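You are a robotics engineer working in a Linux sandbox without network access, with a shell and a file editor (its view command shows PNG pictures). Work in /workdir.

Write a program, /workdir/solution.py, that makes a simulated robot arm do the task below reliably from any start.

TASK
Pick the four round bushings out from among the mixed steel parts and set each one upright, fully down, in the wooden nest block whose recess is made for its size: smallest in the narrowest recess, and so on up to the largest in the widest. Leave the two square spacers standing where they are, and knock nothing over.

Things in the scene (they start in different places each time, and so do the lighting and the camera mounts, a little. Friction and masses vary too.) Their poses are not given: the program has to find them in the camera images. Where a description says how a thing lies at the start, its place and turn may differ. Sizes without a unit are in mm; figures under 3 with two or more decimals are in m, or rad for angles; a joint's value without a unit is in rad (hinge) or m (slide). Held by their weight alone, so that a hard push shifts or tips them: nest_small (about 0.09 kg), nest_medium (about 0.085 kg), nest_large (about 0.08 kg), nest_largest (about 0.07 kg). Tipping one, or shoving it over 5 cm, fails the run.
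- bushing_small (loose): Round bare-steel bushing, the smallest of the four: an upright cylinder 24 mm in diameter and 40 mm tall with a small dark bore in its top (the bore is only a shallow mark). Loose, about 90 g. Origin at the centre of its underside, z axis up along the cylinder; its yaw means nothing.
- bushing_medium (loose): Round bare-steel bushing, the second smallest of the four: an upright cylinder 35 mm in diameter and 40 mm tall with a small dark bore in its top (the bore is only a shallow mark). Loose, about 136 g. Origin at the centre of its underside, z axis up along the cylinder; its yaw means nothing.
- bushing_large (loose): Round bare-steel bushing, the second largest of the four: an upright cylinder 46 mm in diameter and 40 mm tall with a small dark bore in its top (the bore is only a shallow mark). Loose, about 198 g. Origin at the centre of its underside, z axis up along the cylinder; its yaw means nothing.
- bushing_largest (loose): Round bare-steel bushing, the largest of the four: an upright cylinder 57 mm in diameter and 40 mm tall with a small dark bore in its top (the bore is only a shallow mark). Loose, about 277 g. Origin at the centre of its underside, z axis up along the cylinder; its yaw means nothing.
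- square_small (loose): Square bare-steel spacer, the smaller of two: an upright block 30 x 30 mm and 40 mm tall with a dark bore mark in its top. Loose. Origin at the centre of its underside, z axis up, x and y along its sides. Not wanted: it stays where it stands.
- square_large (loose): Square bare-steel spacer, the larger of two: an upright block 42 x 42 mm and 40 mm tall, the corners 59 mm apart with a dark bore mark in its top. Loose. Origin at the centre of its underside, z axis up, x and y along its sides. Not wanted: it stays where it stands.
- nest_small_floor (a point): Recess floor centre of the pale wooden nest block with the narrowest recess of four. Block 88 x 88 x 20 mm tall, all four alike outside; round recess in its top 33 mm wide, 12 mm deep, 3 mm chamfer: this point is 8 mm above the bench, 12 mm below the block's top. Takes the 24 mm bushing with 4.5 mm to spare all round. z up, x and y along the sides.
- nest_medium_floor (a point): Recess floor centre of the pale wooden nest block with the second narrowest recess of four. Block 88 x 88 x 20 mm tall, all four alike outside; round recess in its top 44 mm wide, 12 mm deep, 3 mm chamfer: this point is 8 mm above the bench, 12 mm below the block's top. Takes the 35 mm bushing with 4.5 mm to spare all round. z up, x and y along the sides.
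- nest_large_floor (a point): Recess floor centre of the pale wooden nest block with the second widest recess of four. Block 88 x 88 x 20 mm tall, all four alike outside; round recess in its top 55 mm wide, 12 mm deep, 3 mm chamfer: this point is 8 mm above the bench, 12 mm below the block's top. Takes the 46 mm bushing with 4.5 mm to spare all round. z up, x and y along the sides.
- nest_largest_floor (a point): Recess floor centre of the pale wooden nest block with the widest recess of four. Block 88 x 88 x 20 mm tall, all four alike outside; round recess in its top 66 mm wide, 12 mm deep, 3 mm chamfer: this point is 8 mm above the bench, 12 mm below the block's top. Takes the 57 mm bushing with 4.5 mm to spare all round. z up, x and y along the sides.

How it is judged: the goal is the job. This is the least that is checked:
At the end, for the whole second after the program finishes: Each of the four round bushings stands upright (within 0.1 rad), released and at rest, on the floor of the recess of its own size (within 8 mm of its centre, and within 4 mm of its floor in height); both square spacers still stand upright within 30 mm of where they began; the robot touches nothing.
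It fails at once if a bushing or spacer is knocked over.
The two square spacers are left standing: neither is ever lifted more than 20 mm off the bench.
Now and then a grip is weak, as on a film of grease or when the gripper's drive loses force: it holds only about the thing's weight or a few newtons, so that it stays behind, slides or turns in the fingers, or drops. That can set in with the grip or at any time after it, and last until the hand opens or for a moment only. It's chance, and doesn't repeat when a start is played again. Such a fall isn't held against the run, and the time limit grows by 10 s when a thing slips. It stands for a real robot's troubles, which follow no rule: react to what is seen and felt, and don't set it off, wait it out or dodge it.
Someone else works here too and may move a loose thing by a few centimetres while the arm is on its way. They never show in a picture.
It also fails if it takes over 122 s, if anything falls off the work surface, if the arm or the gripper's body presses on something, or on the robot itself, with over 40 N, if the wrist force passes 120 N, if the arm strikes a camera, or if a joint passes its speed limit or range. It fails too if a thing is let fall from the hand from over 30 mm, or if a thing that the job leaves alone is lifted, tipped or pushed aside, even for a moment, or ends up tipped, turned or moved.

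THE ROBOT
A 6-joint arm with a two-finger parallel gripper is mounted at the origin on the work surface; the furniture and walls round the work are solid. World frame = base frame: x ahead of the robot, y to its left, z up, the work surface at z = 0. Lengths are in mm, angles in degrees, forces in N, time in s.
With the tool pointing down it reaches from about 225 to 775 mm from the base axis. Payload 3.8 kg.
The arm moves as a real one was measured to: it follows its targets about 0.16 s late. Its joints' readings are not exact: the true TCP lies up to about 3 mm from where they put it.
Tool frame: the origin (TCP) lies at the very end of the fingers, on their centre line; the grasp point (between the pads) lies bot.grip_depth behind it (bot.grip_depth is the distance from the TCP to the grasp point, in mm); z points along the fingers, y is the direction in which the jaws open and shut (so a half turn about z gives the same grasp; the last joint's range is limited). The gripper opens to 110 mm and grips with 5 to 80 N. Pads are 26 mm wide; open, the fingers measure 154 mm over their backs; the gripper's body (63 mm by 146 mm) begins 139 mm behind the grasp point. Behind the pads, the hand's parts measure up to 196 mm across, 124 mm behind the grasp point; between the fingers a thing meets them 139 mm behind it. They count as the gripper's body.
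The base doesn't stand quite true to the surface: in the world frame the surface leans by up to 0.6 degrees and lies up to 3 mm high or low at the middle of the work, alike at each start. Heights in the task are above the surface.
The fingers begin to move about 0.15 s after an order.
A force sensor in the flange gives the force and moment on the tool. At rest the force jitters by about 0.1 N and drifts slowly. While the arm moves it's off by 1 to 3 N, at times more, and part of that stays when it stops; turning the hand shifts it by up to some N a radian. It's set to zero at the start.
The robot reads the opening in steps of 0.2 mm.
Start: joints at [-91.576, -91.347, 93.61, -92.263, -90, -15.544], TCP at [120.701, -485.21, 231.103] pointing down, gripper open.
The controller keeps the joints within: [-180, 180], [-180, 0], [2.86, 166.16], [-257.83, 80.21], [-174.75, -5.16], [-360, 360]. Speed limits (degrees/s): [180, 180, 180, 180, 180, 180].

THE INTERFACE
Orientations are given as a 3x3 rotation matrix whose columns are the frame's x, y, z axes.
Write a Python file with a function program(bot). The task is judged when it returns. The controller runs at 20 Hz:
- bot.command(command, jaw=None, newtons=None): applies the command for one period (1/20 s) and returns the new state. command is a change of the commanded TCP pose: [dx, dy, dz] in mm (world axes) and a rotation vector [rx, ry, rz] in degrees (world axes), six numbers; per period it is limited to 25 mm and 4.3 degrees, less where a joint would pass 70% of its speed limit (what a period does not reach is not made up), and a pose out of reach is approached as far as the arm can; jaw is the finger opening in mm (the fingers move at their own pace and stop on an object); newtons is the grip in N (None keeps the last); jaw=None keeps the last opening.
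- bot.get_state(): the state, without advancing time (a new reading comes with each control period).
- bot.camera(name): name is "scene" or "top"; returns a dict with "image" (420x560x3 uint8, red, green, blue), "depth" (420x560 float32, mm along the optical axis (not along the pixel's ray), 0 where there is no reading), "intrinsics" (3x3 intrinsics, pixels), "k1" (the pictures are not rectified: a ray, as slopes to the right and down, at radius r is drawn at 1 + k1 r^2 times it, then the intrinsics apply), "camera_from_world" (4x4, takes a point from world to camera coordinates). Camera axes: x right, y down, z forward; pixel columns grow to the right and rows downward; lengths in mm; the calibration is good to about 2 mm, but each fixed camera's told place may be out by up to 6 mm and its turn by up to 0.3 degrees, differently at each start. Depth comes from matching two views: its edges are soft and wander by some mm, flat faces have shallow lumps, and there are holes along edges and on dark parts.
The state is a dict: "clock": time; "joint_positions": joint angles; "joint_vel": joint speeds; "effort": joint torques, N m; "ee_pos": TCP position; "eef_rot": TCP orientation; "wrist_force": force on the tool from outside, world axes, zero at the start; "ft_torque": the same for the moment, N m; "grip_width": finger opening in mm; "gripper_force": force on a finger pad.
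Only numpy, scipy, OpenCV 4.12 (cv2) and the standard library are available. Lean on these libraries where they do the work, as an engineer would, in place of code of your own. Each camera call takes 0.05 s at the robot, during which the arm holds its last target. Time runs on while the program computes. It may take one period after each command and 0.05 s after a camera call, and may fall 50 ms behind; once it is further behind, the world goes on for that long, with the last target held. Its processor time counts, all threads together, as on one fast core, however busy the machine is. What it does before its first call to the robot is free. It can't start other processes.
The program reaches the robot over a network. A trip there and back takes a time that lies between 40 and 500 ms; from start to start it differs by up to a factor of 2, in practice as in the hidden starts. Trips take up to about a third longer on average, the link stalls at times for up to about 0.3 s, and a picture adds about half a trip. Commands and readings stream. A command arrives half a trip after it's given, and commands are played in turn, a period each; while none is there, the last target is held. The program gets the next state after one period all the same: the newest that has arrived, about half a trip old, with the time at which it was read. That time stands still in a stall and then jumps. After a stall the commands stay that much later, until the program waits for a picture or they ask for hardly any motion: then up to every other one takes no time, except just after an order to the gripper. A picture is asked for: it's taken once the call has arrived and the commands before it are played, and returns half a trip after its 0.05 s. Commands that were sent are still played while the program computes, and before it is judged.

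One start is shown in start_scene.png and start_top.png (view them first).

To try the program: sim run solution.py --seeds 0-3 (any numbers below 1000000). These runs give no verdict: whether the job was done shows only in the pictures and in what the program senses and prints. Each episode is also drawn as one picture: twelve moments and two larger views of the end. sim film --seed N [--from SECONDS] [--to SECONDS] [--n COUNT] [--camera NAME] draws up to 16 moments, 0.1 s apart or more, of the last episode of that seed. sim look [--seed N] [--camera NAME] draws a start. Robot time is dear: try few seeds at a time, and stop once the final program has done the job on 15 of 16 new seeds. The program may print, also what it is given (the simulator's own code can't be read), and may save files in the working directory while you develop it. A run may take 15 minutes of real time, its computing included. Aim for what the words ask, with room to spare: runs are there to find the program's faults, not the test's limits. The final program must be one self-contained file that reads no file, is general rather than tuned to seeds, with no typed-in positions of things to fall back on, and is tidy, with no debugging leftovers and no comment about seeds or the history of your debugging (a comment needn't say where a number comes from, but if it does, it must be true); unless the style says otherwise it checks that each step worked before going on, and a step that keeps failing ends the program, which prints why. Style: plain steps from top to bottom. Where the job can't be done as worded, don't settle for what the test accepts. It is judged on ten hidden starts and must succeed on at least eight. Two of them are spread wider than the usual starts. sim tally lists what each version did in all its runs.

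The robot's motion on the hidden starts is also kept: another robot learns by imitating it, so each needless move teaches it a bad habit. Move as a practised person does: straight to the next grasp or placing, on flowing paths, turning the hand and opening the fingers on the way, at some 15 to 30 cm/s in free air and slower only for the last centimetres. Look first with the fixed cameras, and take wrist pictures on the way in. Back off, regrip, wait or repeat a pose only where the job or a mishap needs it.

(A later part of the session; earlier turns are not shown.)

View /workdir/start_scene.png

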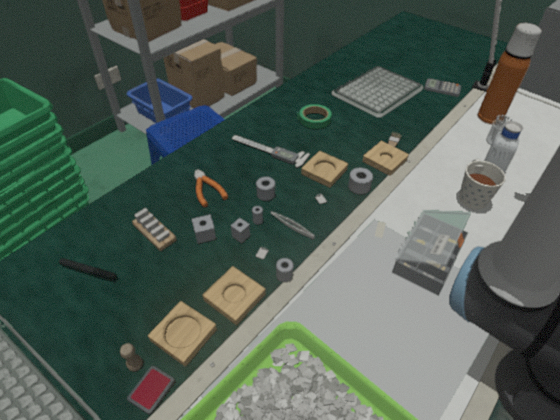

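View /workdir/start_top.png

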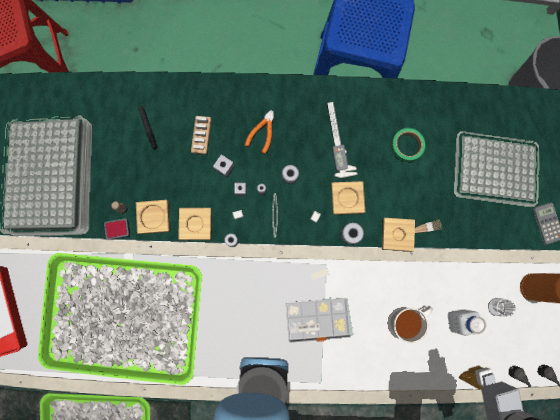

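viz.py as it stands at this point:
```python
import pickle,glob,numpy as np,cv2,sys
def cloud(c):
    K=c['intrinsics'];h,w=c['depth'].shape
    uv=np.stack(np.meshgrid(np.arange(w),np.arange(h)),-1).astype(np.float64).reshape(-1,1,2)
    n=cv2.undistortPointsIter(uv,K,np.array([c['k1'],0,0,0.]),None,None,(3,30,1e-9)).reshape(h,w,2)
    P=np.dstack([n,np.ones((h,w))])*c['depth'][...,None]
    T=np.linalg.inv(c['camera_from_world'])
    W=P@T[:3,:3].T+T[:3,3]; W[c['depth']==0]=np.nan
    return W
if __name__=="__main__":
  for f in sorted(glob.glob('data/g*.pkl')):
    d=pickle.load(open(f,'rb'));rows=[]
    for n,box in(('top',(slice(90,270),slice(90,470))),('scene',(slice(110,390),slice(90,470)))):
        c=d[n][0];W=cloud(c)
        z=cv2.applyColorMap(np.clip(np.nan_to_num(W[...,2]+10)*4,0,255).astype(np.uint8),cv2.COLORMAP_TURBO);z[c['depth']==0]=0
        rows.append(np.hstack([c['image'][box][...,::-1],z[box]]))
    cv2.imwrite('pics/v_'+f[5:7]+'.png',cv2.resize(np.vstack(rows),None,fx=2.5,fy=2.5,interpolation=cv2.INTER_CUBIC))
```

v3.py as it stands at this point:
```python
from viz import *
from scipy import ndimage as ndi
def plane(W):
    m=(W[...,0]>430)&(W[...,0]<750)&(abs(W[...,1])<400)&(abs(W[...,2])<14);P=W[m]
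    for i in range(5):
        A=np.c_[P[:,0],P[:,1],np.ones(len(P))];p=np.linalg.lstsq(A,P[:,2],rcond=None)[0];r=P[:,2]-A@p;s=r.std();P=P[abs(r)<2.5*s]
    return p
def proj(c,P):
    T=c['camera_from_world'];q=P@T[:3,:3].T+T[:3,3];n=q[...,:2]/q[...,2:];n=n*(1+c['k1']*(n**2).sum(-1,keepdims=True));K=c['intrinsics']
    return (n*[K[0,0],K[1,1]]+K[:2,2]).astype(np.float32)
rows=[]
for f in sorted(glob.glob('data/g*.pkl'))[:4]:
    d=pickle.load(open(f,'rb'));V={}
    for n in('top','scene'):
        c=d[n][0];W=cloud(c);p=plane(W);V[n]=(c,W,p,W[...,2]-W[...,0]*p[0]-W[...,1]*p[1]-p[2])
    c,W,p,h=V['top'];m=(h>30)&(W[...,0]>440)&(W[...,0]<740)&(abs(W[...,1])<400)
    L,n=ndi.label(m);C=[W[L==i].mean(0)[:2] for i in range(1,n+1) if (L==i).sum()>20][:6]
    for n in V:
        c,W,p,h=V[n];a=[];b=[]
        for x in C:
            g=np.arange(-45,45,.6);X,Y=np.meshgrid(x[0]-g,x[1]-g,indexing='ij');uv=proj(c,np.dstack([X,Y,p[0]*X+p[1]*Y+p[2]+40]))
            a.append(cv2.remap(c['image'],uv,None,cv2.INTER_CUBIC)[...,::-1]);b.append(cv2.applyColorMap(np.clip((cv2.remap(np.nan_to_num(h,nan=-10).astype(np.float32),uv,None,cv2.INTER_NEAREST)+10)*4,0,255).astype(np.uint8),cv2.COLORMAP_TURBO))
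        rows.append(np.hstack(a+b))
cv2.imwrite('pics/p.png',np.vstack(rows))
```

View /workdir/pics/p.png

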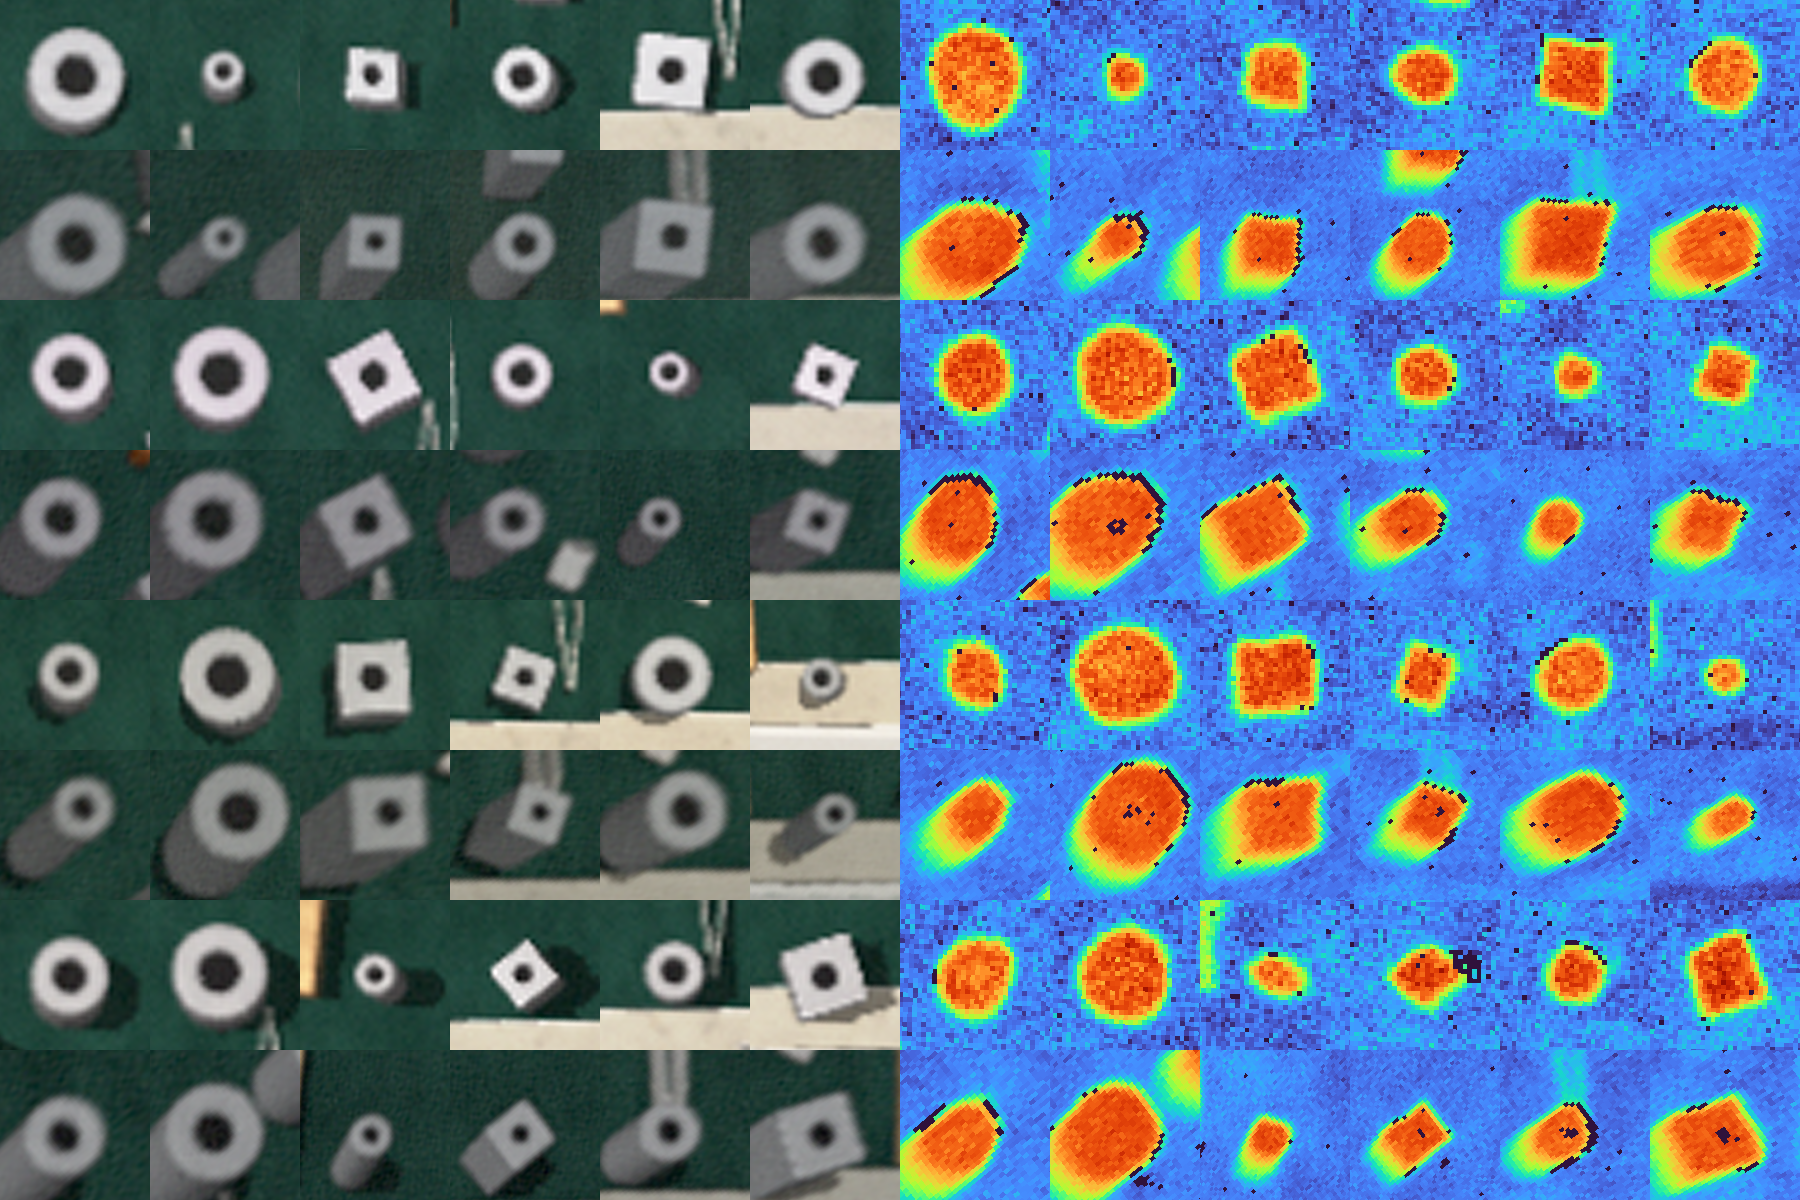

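```bash
cd /workdir; cat > ex1.py <<'E'
import numpy as np, pickle, os
from scipy.spatial.transform import Rotation as R
def program(bot):
    s=bot.get_state(); pos=s['ee_pos'].copy(); yaw=[np.degrees(np.arctan2(s['eef_rot'][1,1],s['eef_rot'][0,1]))]
    log=[];shots=[]
    def go(p,y,jaw=None,v=220):
        p=np.array(p,float);d=p-pos;dy=y-yaw[0];n=int(max(np.linalg.norm(d)/v*20*1.5,abs(dy)/2.5,6))
        u=np.linspace(0,1,n+1);u=3*u**2-2*u**3
        for du in np.diff(u):
            pos[:]+=d*du; st=bot.command([*(d*du),0,0,dy*du],jaw); log.append((pos.copy(),jaw,st))
        yaw[0]=y
        for i in range(10): st=bot.command([0]*6,jaw); log.append((pos.copy(),jaw,st))
    def shot():
        shots.append(dict(scene=bot.camera('scene'),top=bot.camera('top'),state=bot.get_state(),pos=pos.copy(),yaw=yaw[0]))
    shot()
    go([500,-300,231],14)
    go([550,-300,70],25,60);shot()
    go([600,-50,70],35,80);shot()
    go([600,-50,70],-55,80);shot()
    go([600,-50,70],80,50);shot()
    go([550,250,70],35,50);shot()
    go([550,250,70],35,20);shot()
    go([550,250,70],35,110);shot()
    pickle.dump((shots,log),open('data/ex1.pkl','wb'))
E
sim run ex1.py --seeds 0-0; cat > v4.py <<'E'
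from viz import *
shots,log=pickle.load(open('data/ex1.pkl','rb'))
def proj(c,P):
    T=c['camera_from_world'];q=P@T[:3,:3].T+T[:3,3];n=q[...,:2]/q[...,2:];n=n*(1+c['k1']*(n**2).sum(-1,keepdims=True));K=c['intrinsics']
    return (n*[K[0,0],K[1,1]]+K[:2,2]).astype(np.float32)
a=[];b=[];t=[]
for s in shots[1:]:
    c=s['scene'];u=proj(c,s['state']['ee_pos']).astype(int);W=cloud(c)
    z=cv2.applyColorMap(np.clip(np.nan_to_num(W[...,2]+10)*1.2,0,255).astype(np.uint8),cv2.COLORMAP_TURBO);z[c['depth']==0]=0
    cut=lambda im:cv2.resize(im[u[1]-90:u[1]+40,u[0]-55:u[0]+55],None,fx=4,fy=4,interpolation=cv2.INTER_CUBIC)
    im=cut(c['image'][...,::-1]);cv2.circle(im,(222,362),3,(0,0,255),-1);a.append(im);b.append(cut(z));print(s['pos'],s['state']['ee_pos'],s['state']['grip_width'],s['state']['wrist_force'].round(1))
k=[0,1,3,4]
cv2.imwrite('pics/p.png',np.vstack([np.hstack([a[i] for i in k]),np.hstack([b[i] for i in k]),np.hstack([a[2],a[5],a[6],b[6]])]))
cv2.imwrite('pics/q.png',np.vstack([np.hstack([shots[i][n]['image'][...,::-1] for i in (1,2,5)]) for n in('scene','top')]))
for p,j,s in log[-120:]: print(round(s['clock'],2),p.round(1),s['ee_pos'].round(1),j,round(s['grip_width'],1),s['wrist_force'].round(1))
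E
python3 v4.py; ls pics
```

View /workdir/pics/p.png

View /workdir/pics/q.png

```text
seed 0: ran (20.12 s)
  peaks (forces smoothed over 0.04 s; joint_speed as a share of its limit): {'wrist_N': 0.93, 'joint_speed': 0.41}
seed 0 drawn, picture: /workdir/pics/film_9_0.png
1 run
[ 550. -300.   70.] [ 550.0009433  -299.99329356   69.99942065] 59.994 [-1.9  0.3  0.1]
[600. -50.  70.] [599.99710984 -50.00119021  69.99921252] 79.992 [-2.6 -0.6 -0.2]
[600. -50.  70.] [600.0017455  -50.0026628   69.99767884] 79.992 [ 5.8 -6.7  0.1]
[600. -50.  70.] [599.99770981 -49.99399024  69.99921252] 50.096000000000004 [-8.2 -3.3 -0.3]
[550. 250.  70.] [550.00401054 250.00610557  70.00063875] 50.096000000000004 [-3.1 -0.  -0.1]
[550. 250.  70.] [550.00109208 250.0055049   70.00650805] 19.998 [-3.2 -0.3  0.1]
[550. 250.  70.] [550.00401054 250.00610557  70.00063875] 110.09 [-2.9 -0.4 -0. ]
11.83 [600. -50.  70.] [600. -50.  70.] 50 50.1 [ 1.  -1.1 -0.4]
11.88 [600. -50.  70.] [600. -50.  70.] 50 50.1 [ 0.8 -1.3 -0.2]
11.93 [600. -50.  70.] [600. -50.  70.] 50 50.1 [ 1.4 -0.8 -0. ]
11.98 [600. -50.  70.] [600. -50.  70.] 50 50.1 [ 0.3 -0.7  0.1]
12.03 [600. -50.  70.] [600. -50.  70.] 50 50.1 [-0.5 -0.5 -0.7]
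12.08 [600. -50.  70.] [600. -50.  70.] 50 50.1 [-0.8  0.   0.2]
12.13 [600. -50.  70.] [600. -50.  70.] 50 50.1 [-1.6 -0.2 -0.5]
12.18 [600. -50.  70.] [600. -50.  70.] 50 50.1 [-1.7  0.  -0. ]
12.23 [600. -50.  70.] [600. -50.  70.] 50 50.1 [-2.5  0.   0.4]
12.28 [600. -50.  70.] [600. -50.  70.] 50 50.1 [-2.7 -0.3 -0.2]
12.33 [600. -50.  70.] [600. -50.  70.] 50 50.1 [-3.1 -0.1  0.7]
12.38 [600. -50.  70.] [600. -50.  70.] 50 50.1 [-4.3 -0.3 -0.4]
12.43 [600. -50.  70.] [600. -50.  70.] 50 50.1 [-4.2 -0.   0. ]
12.48 [600. -50.  70.] [600. -50.  70.] 50 50.1 [-4.3 -0.2  0.4]
12.53 [600. -50.  70.] [600. -50.  70.] 50 50.1 [-5.1  0.3  0.1]
12.58 [600. -50.  70.] [600. -50.  70.] 50 50.1 [-5.  -0.7 -0.3]
12.63 [600. -50.  70.] [600. -50.  70.] 50 50.1 [-6.2 -1.   0.5]
12.68 [600. -50.  70.] [600. -50.  70.] 50 50.1 [-6.3 -1.9 -0.2]
12.73 [600. -50.  70.] [600. -50.  70.] 50 50.1 [-6.7 -1.9  0.1]
12.78 [600. -50.  70.] [600. -50.  70.] 50 50.1 [-6.6 -1.8  0.1]
12.83 [600. -50.  70.] [600. -50.  70.] 50 50.1 [-7.  -2.4  0.4]
12.88 [600. -50.  70.] [600. -50.  70.] 50 50.1 [-7.3 -2.   0.1]
12.93 [600. -50.  70.] [600. -50.  70.] 50 50.1 [-7.2 -2.6 -0.1]
12.98 [600. -50.  70.] [600. -50.  70.] 50 50.1 [-7.2 -2.9  0. ]
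13.03 [600. -50.  70.] [600. -50.  70.] 50 50.1 [-7.3 -3.   0. ]
13.08 [600. -50.  70.] [600. -50.  70.] 50 50.1 [-7.1 -2.7  0.5]
13.13 [600. -50.  70.] [600. -50.  70.] 50 50.1 [-7.8 -3.2  0.2]
13.18 [600. -50.  70.] [600. -50.  70.] 50 50.1 [-7.8 -3.   0.1]
13.23 [600. -50.  70.] [600. -50.  70.] 50 50.1 [-7.7 -3.3 -0.3]
13.28 [600. -50.  70.] [600. -50.  70.] 50 50.1 [-8.1 -4.  -0.4]
13.33 [600. -50.  70.] [600. -50.  70.] 50 50.1 [-8.4 -3.6 -0.2]
13.38 [600. -50.  70.] [600. -50.  70.] 50 50.1 [-8.1 -3.5 -0.3]
13.43 [600. -50.  70.] [600. -50.  70.] 50 50.1 [-8.6 -3.2  0.1]
13.48 [600. -50.  70.] [600. -50.  70.] 50 50.1 [-8.6 -3.2 -0.1]
13.53 [600. -50.  70.] [600. -50.  70.] 50 50.1 [-8.3 -3.2 -0.2]
13.58 [600. -50.  70.] [600. -50.  70.] 50 50.1 [-8.4 -3.2  0.1]
13.63 [600. -50.  70.] [600. -50.  70.] 50 50.1 [-8.4 -3.3  0.1]
13.94 [599.9 -49.5  70. ] [600. -50.  70.] 50 50.1 [-8.5 -3.3 -0. ]
13.99 [599.7 -47.9  70. ] [600. -50.  70.] 50 50.1 [-8.3 -3.5  0.1]
14.04 [599.2 -45.4  70. ] [600.  -49.9  70. ] 50 50.1 [-8.3 -3.3 -0. ]
14.09 [598.7 -42.   70. ] [599.9 -49.5  70. ] 50 50.1 [-8.3 -3.7 -0. ]
14.14 [598.  -37.7  70. ] [599.7 -48.5  70. ] 50 50.1 [-7.7 -3.4 -0.4]
14.19 [597.1 -32.6  70. ] [599.5 -46.8  70. ] 50 50.1 [-7.6 -4.1 -0. ]
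14.24 [596.1 -26.8  70. ] [599.  -44.2  70. ] 50 50.1 [-7.6 -4.  -0. ]
14.29 [595.  -20.2  70. ] [598.5 -40.8  70. ] 50 50.1 [-7.3 -3.4 -0.1]
14.34 [593.8 -13.   70. ] [597.8 -36.6  70. ] 50 50.1 [-7.5 -3.7 -0. ]
14.39 [592.5  -5.2  70. ] [597.  -31.6  70. ] 50 50.1 [-7.3 -4.  -0.2]
14.44 [591.1   3.2  70. ] [596.  -25.8  69.9] 50 50.1 [-7.2 -3.1 -1.1]
14.49 [589.7  12.1  70. ] [595.  -19.4  70. ] 50 50.1 [-7.2 -2.9  0.1]
14.54 [588.1  21.4  70. ] [593.8 -12.3  70. ] 50 50.1 [-7.4 -3.4 -0.5]
14.59 [586.5  31.   70. ] [592.6  -4.5  70. ] 50 50.1 [-6.9 -2.8 -0.5]
14.64 [584.8  41.1  70. ] [591.2   3.7  70. ] 50 50.1 [-7.  -3.3 -0.5]
14.69 [583.1  51.4  70. ] [589.8  12.5  70. ] 50 50.1 [-6.8 -2.9 -0.1]
14.74 [581.3  62.   70. ] [588.3  21.7  70. ] 50 50.1 [-6.8 -3.  -0.3]
14.79 [579.6  72.7  70. ] [586.7  31.3  70. ] 50 50.1 [-6.6 -2.7  0.3]
14.84 [577.7  83.6  70. ] [585.1  41.2  70. ] 50 50.1 [-7.2 -1.7 -0.9]
14.89 [575.9  94.5  70. ] [583.4  51.5  70. ] 50 50.1 [-6.8 -2.6 -0.3]
14.94 [574.1 105.5  70. ] [581.7  61.9  70. ] 50 50.1 [-6.8 -2.5 -0.1]
14.99 [572.3 116.4  70. ] [579.9  72.6  70. ] 50 50.1 [-6.4 -1.8  0.2]
15.04 [570.4 127.3  70. ] [578.1  83.4  70. ] 50 50.1 [-6.8 -1.7 -0.1]
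15.09 [568.7 138.   70. ] [576.3  94.2  70. ] 50 50.1 [-6.4 -0.6  0.3]
15.14 [566.9 148.6  70. ] [574.5 105.1  70. ] 50 50.1 [-6.4 -0.9 -0.2]
15.19 [565.2 158.9  70. ] [572.7 116.   70. ] 50 50.1 [-4.5 -0.6  0.6]
15.24 [563.5 169.   70. ] [570.9 126.7  70. ] 50 50.1 [-4.6 -0.4 -0.6]
15.29 [561.9 178.6  70. ] [569.1 137.4  70. ] 50 50.1 [-4.9 -0.3 -0.4]
15.34 [560.3 187.9  70. ] [567.4 147.9  70. ] 50 50.1 [-5.3 -1.  -1.1]
15.39 [558.9 196.8  70. ] [565.6 158.1  70. ] 50 50.1 [-4.  -1.1  0.3]
15.44 [557.5 205.2  70. ] [564.  168.1  70. ] 50 50.1 [-4.4 -0.4  0.3]
15.49 [556.2 213.   70. ] [562.4 177.7  70. ] 50 50.1 [-4.5 -0.6  0.4]
15.54 [555.  220.2  70. ] [560.8 186.9  70. ] 50 50.1 [-4.4 -0.9 -0.1]
15.59 [553.9 226.8  70. ] [559.3 195.7  70. ] 50 50.1 [-3.7 -0.8  0.1]
15.64 [552.9 232.6  70. ] [557.9 204.   70. ] 50 50.1 [-2.6 -0.5 -0.5]
15.69 [552.  237.7  70. ] [556.6 211.8  70. ] 50 50.1 [-3.1 -0.3 -0.5]
15.74 [551.3 242.   70. ] [555.4 218.9  70. ] 50 50.1 [-2.9  0.1  0.4]
15.79 [550.8 245.4  70. ] [554.2 225.4  70. ] 50 50.1 [-2.8  0.5 -0.4]
15.84 [550.3 247.9  70. ] [553.2 231.2  70. ] 50 50.1 [-3.1  0.6 -0.1]
15.89 [550.1 249.5  70. ] [552.4 236.3  70. ] 50 50.1 [-2.9  0.3 -0.4]
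15.94 [550. 250.  70.] [551.6 240.5  70. ] 50 50.1 [-2.8  0.5 -0.1]
15.99 [550. 250.  70.] [551.1 243.9  70. ] 50 50.1 [-3.6  0.2  0.2]
16.04 [550. 250.  70.] [550.6 246.4  70. ] 50 50.1 [-2.7 -0.4  0. ]
16.09 [550. 250.  70.] [550.4 248.   70. ] 50 50.1 [-2.9  0.6  0. ]
16.14 [550. 250.  70.] [550.2 248.9  70. ] 50 50.1 [-2.9  0.1 -0.1]
16.19 [550. 250.  70.] [550.1 249.4  70. ] 50 50.1 [-2.3 -0.2 -0.3]
16.24 [550. 250.  70.] [550.  249.7  70. ] 50 50.1 [-2.9 -0.3  0.2]
16.29 [550. 250.  70.] [550.  249.8  70. ] 50 50.1 [-3.  -0.3  0.1]
16.34 [550. 250.  70.] [550.  249.9  70. ] 50 50.1 [-3.  -0.4  0.1]
16.39 [550. 250.  70.] [550. 250.  70.] 50 50.1 [-3.2 -0.3  0.3]
16.44 [550. 250.  70.] [550. 250.  70.] 50 50.1 [-3.2 -0.4  0. ]
16.74 [550. 250.  70.] [550. 250.  70.] 20 50.1 [-3.  -0.4  0.1]
16.79 [550. 250.  70.] [550. 250.  70.] 20 50.1 [-3.1 -0.4 -0.2]
16.84 [550. 250.  70.] [550. 250.  70.] 20 50.1 [-2.8 -0.1 -0.1]
16.89 [550. 250.  70.] [550. 250.  70.] 20 50.1 [-2.9 -0.3 -0.1]
16.94 [550. 250.  70.] [550. 250.  70.] 20 40.8 [-3.3 -0.2  0. ]
16.99 [550. 250.  70.] [550. 250.  70.] 20 27.9 [-3.  -0.3  0.1]
17.04 [550. 250.  70.] [550. 250.  70.] 20 22.8 [-3.3 -0.4  0.3]
17.09 [550. 250.  70.] [550. 250.  70.] 20 21.0 [-3.  -0.3  0.2]
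17.14 [550. 250.  70.] [550. 250.  70.] 20 20.4 [-2.9 -0.   0.1]
17.19 [550. 250.  70.] [550. 250.  70.] 20 20.2 [-3.  -0.2  0.2]
17.24 [550. 250.  70.] [550. 250.  70.] 20 20.0 [-2.9 -0.1  0.1]
17.29 [550. 250.  70.] [550. 250.  70.] 20 20.0 [-3.  -0.6  0.1]
17.34 [550. 250.  70.] [550. 250.  70.] 20 20.0 [-2.9 -0.2  0.1]
17.39 [550. 250.  70.] [550. 250.  70.] 20 20.0 [-2.8 -0.4  0.2]
17.44 [550. 250.  70.] [550. 250.  70.] 20 20.0 [-3.  -0.3  0. ]
17.49 [550. 250.  70.] [550. 250.  70.] 20 20.0 [-3.  -0.3  0.1]
17.79 [550. 250.  70.] [550. 250.  70.] 110 20.0 [-3.1 -0.2 -0.1]
17.84 [550. 250.  70.] [550. 250.  70.] 110 20.0 [-3.  -0.1 -0. ]
17.89 [550. 250.  70.] [550. 250.  70.] 110 20.0 [-3.1 -0.1  0.1]
17.94 [550. 250.  70.] [550. 250.  70.] 110 20.0 [-3.1 -0.4 -0. ]
17.99 [550. 250.  70.] [550. 250.  70.] 110 29.1 [-3.  -0.2  0.1]
18.04 [550. 250.  70.] [550. 250.  70.] 110 46.1 [-3.  -0.2 -0. ]
18.09 [550. 250.  70.] [550. 250.  70.] 110 65.4 [-3.2 -0.3  0.1]
18.14 [550. 250.  70.] [550. 250.  70.] 110 86.1 [-3.  -0.4  0.3]
18.19 [550. 250.  70.] [550. 250.  70.] 110 101.4 [-3.1 -0.3  0.2]
18.24 [550. 250.  70.] [550. 250.  70.] 110 107.1 [-3.  -0.3 -0.2]
18.29 [550. 250.  70.] [550. 250.  70.] 110 108.9 [-3.  -0.2 -0. ]
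18.34 [550. 250.  70.] [550. 250.  70.] 110 109.7 [-3.  -0.4 -0.1]
18.39 [550. 250.  70.] [550. 250.  70.] 110 109.9 [-3.  -0.5  0. ]
18.44 [550. 250.  70.] [550. 250.  70.] 110 109.9 [-2.8 -0.2 -0.1]
18.49 [550. 250.  70.] [550. 250.  70.] 110 109.9 [-3.  -0.2  0.1]
18.54 [550. 250.  70.] [550. 250.  70.] 110 110.1 [-2.9 -0.2  0. ]
all.png
film_9_0.png
hm.png
p.png
q.png
v_g0.png
v_g1.png
v_g2.png
v_g3.png
v_g4.png
v_g5.png
v_g6.png
v_g7.png
```

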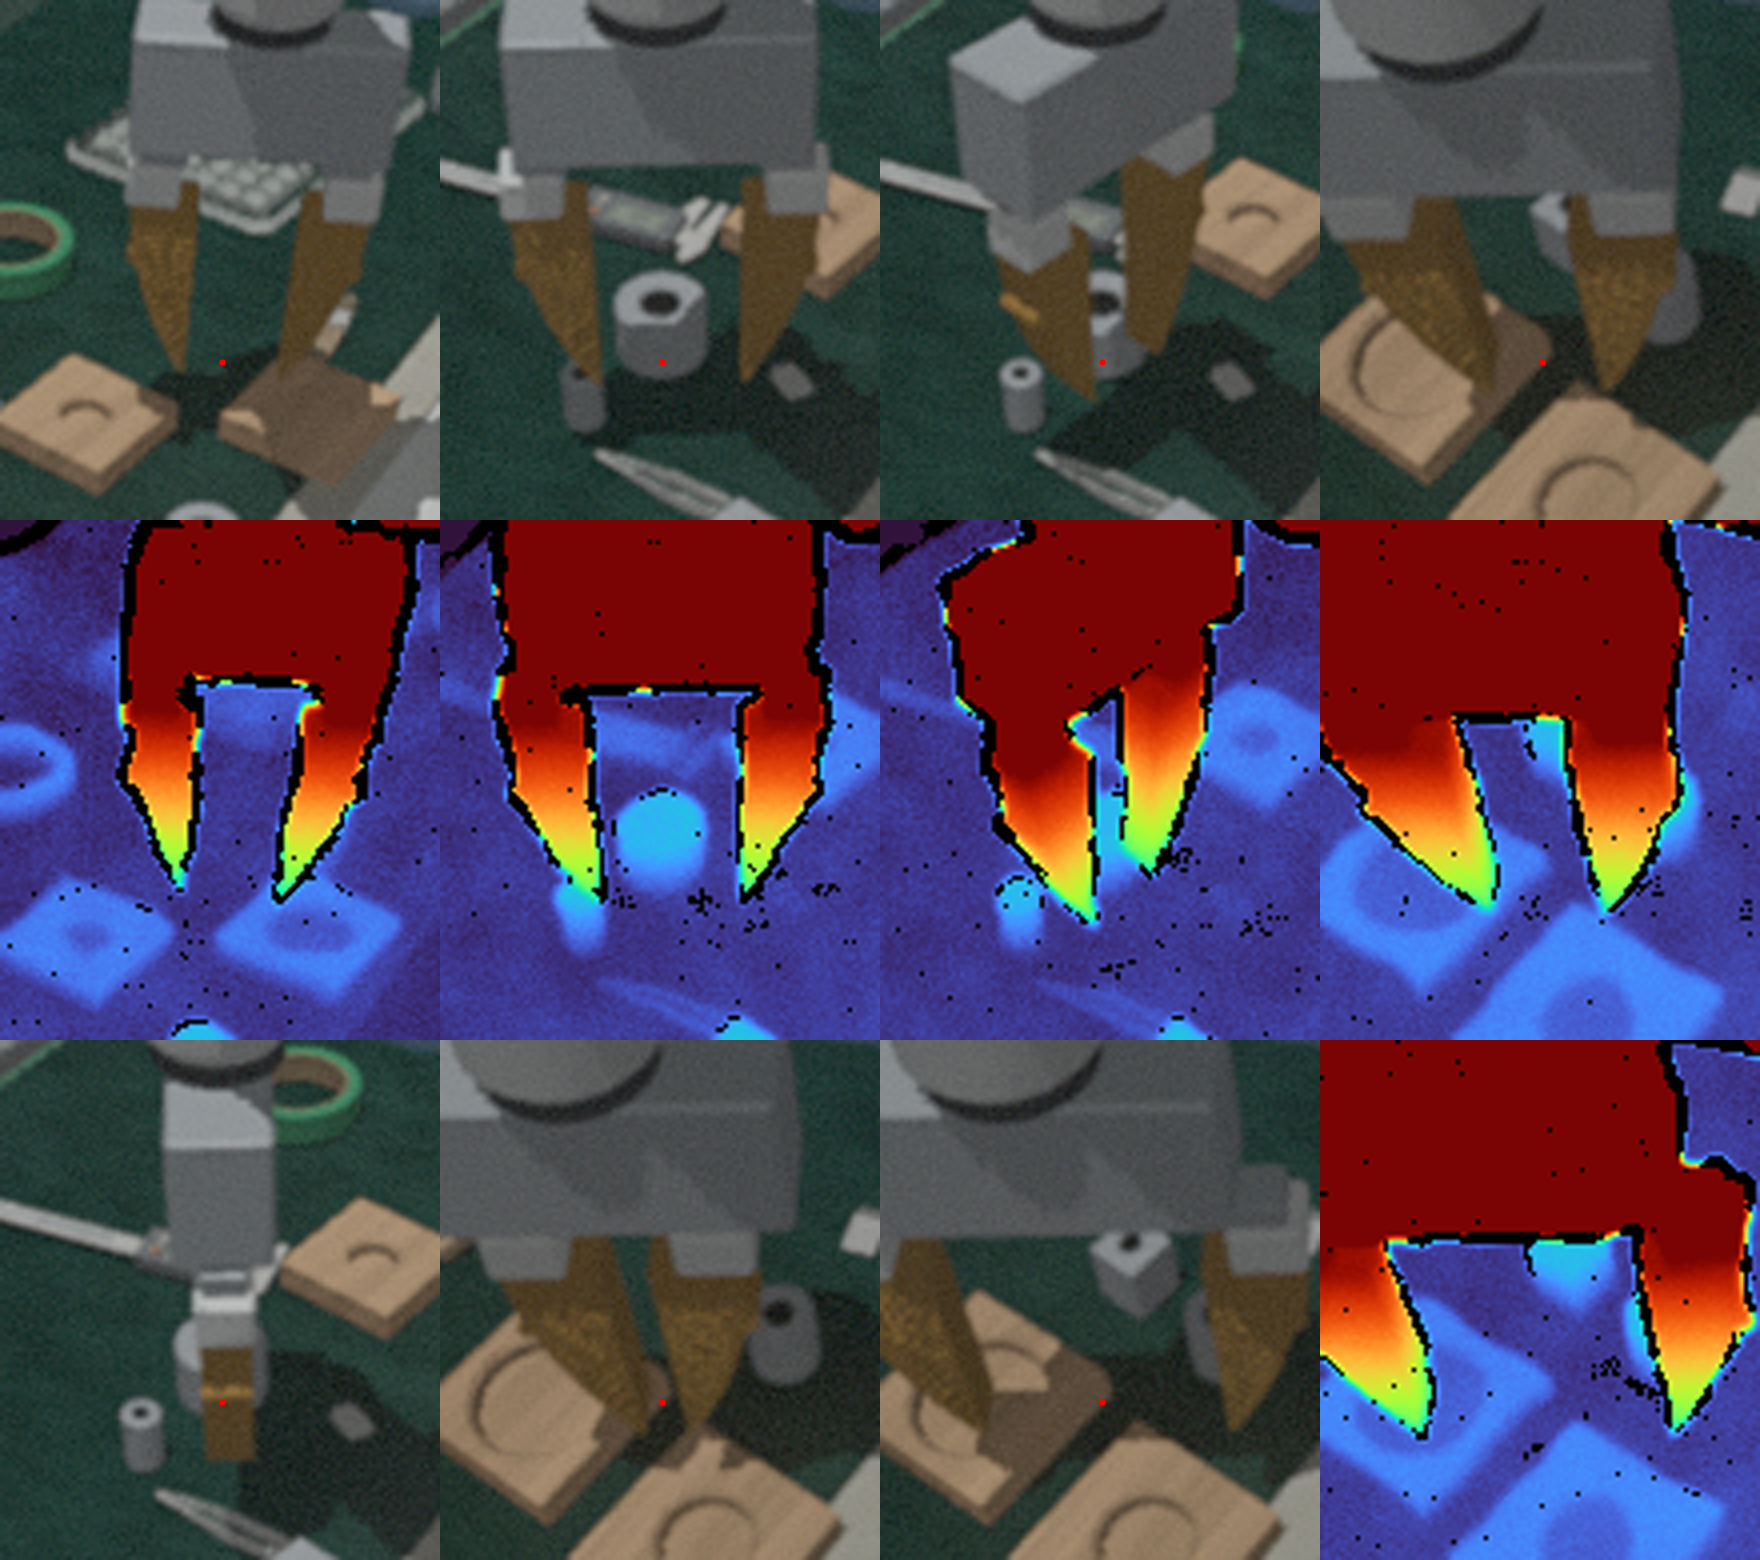

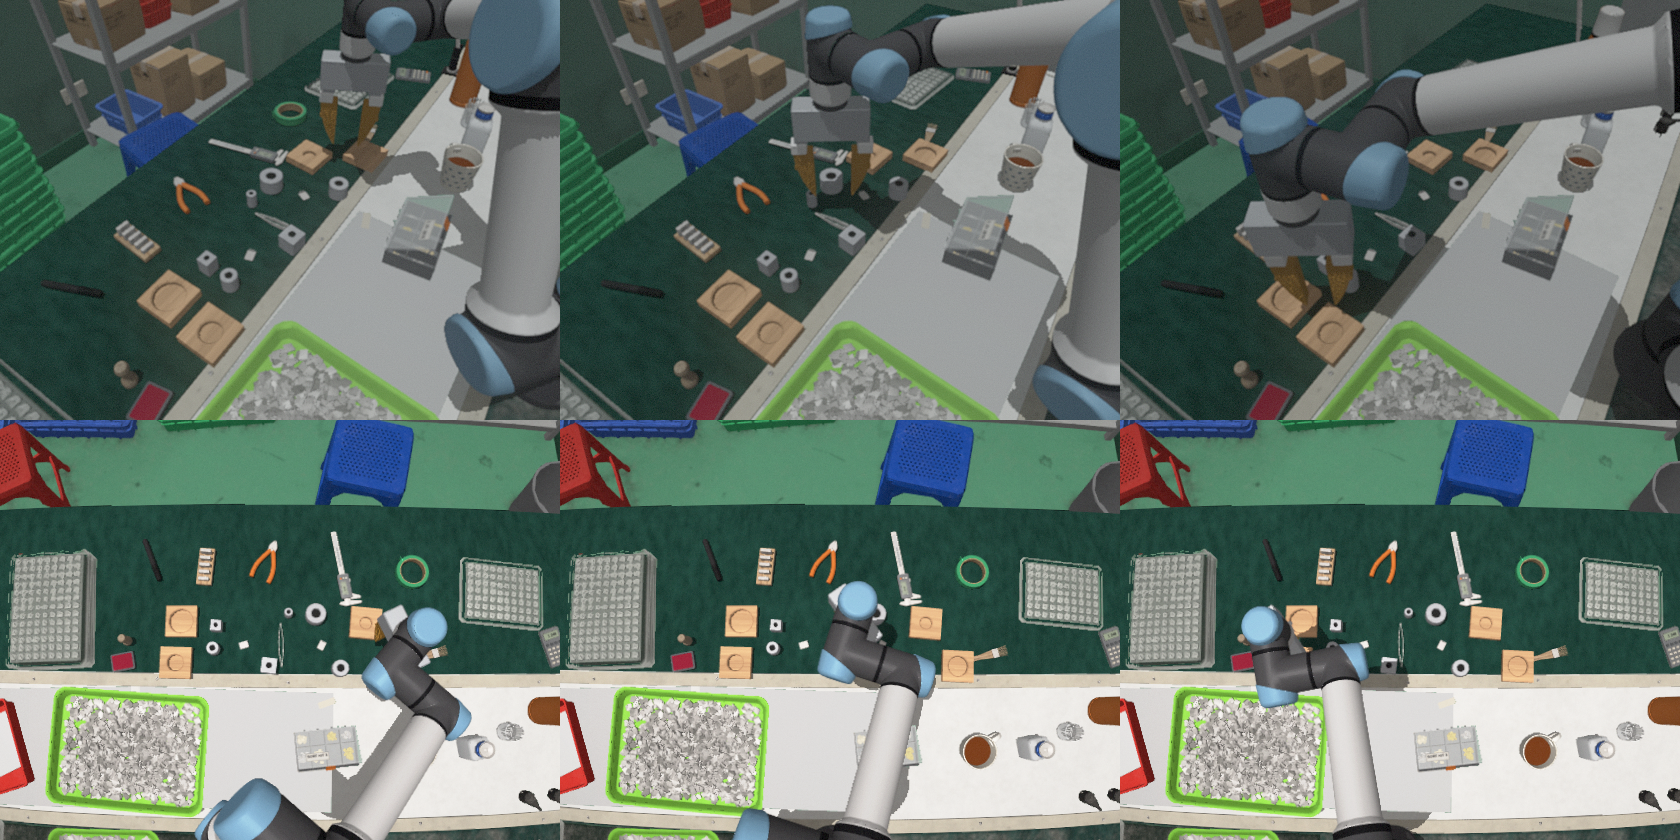

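```bash
cd /workdir; cat > v5.py <<'E'
from viz import *
shots,log=pickle.load(open('data/ex1.pkl','rb'))
a=[];b=[]
for s in [shots[i] for i in (1,2,3,4,5)]:
    c=s['scene'];W=cloud(c).reshape(-1,3);col=c['image'].reshape(-1,3)[:,::-1];st=s['state']
    y=np.radians(s['yaw']);Q=(W-st['ee_pos'])@np.array([[np.sin(y),np.cos(y),0],[-np.cos(y),np.sin(y),0],[0,0,1]])
    m=(abs(Q[:,0])<60)&(abs(Q[:,1])<110)&(Q[:,2]>-15)&(Q[:,2]<270);Q=Q[m];col=col[m]
    for ax,l,hw in((1,a,100),(0,b,100)):
        im=np.full((600,400,3),255,np.uint8)
        for g in range(-100,280,20): cv2.line(im,(0,560-2*g),(400,560-2*g),(220,220,220) if g else (0,0,255));cv2.line(im,(200+2*g,0),(200+2*g,600),(220,220,220) if g else (0,0,255))
        for q,k in zip(Q,col): cv2.circle(im,(int(200+2*q[ax]),int(560-2*q[2])),1,[int(v) for v in k],-1)
        l.append(im)
cv2.imwrite('pics/p.png',np.vstack([np.hstack(a),np.hstack(b)]))
exec(open('v3.py').read().split('rows=[]')[0])
out=[]
for n in('top','scene'):
    S=[]
    for f in sorted(glob.glob('data/g*.pkl')):
        d=pickle.load(open(f,'rb'));c=d[n][0];W=cloud(c);p=plane(W);h=(W[...,2]-W[...,0]*p[0]-W[...,1]*p[1]-p[2]).astype(np.float32)
        X,Y=np.meshgrid(np.arange(900,100,-2.),np.arange(600,-600,-2.),indexing='ij');uv=proj(c,np.dstack([X,Y,p[0]*X+p[1]*Y+p[2]]))
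        S.append(cv2.remap(cv2.GaussianBlur(np.nan_to_num(h),(0,0),1.5),uv,None,cv2.INTER_LINEAR))
    W2=cloud(d[n][1]);h2=(W2[...,2]-W2[...,0]*p[0]-W2[...,1]*p[1]-p[2]).astype(np.float32)
    S2=cv2.remap(cv2.GaussianBlur(np.nan_to_num(h2),(0,0),1.5),uv,None,cv2.INTER_LINEAR)
    out.append(np.hstack([cv2.applyColorMap(np.clip((z+6)*21,0,255).astype(np.uint8),cv2.COLORMAP_TURBO) for z in(np.median(S,0),S[-1],S2)]))
cv2.imwrite('pics/q.png',np.vstack(out))
E
python3 v5.py
```

View /workdir/pics/p.png

View /workdir/pics/q.png

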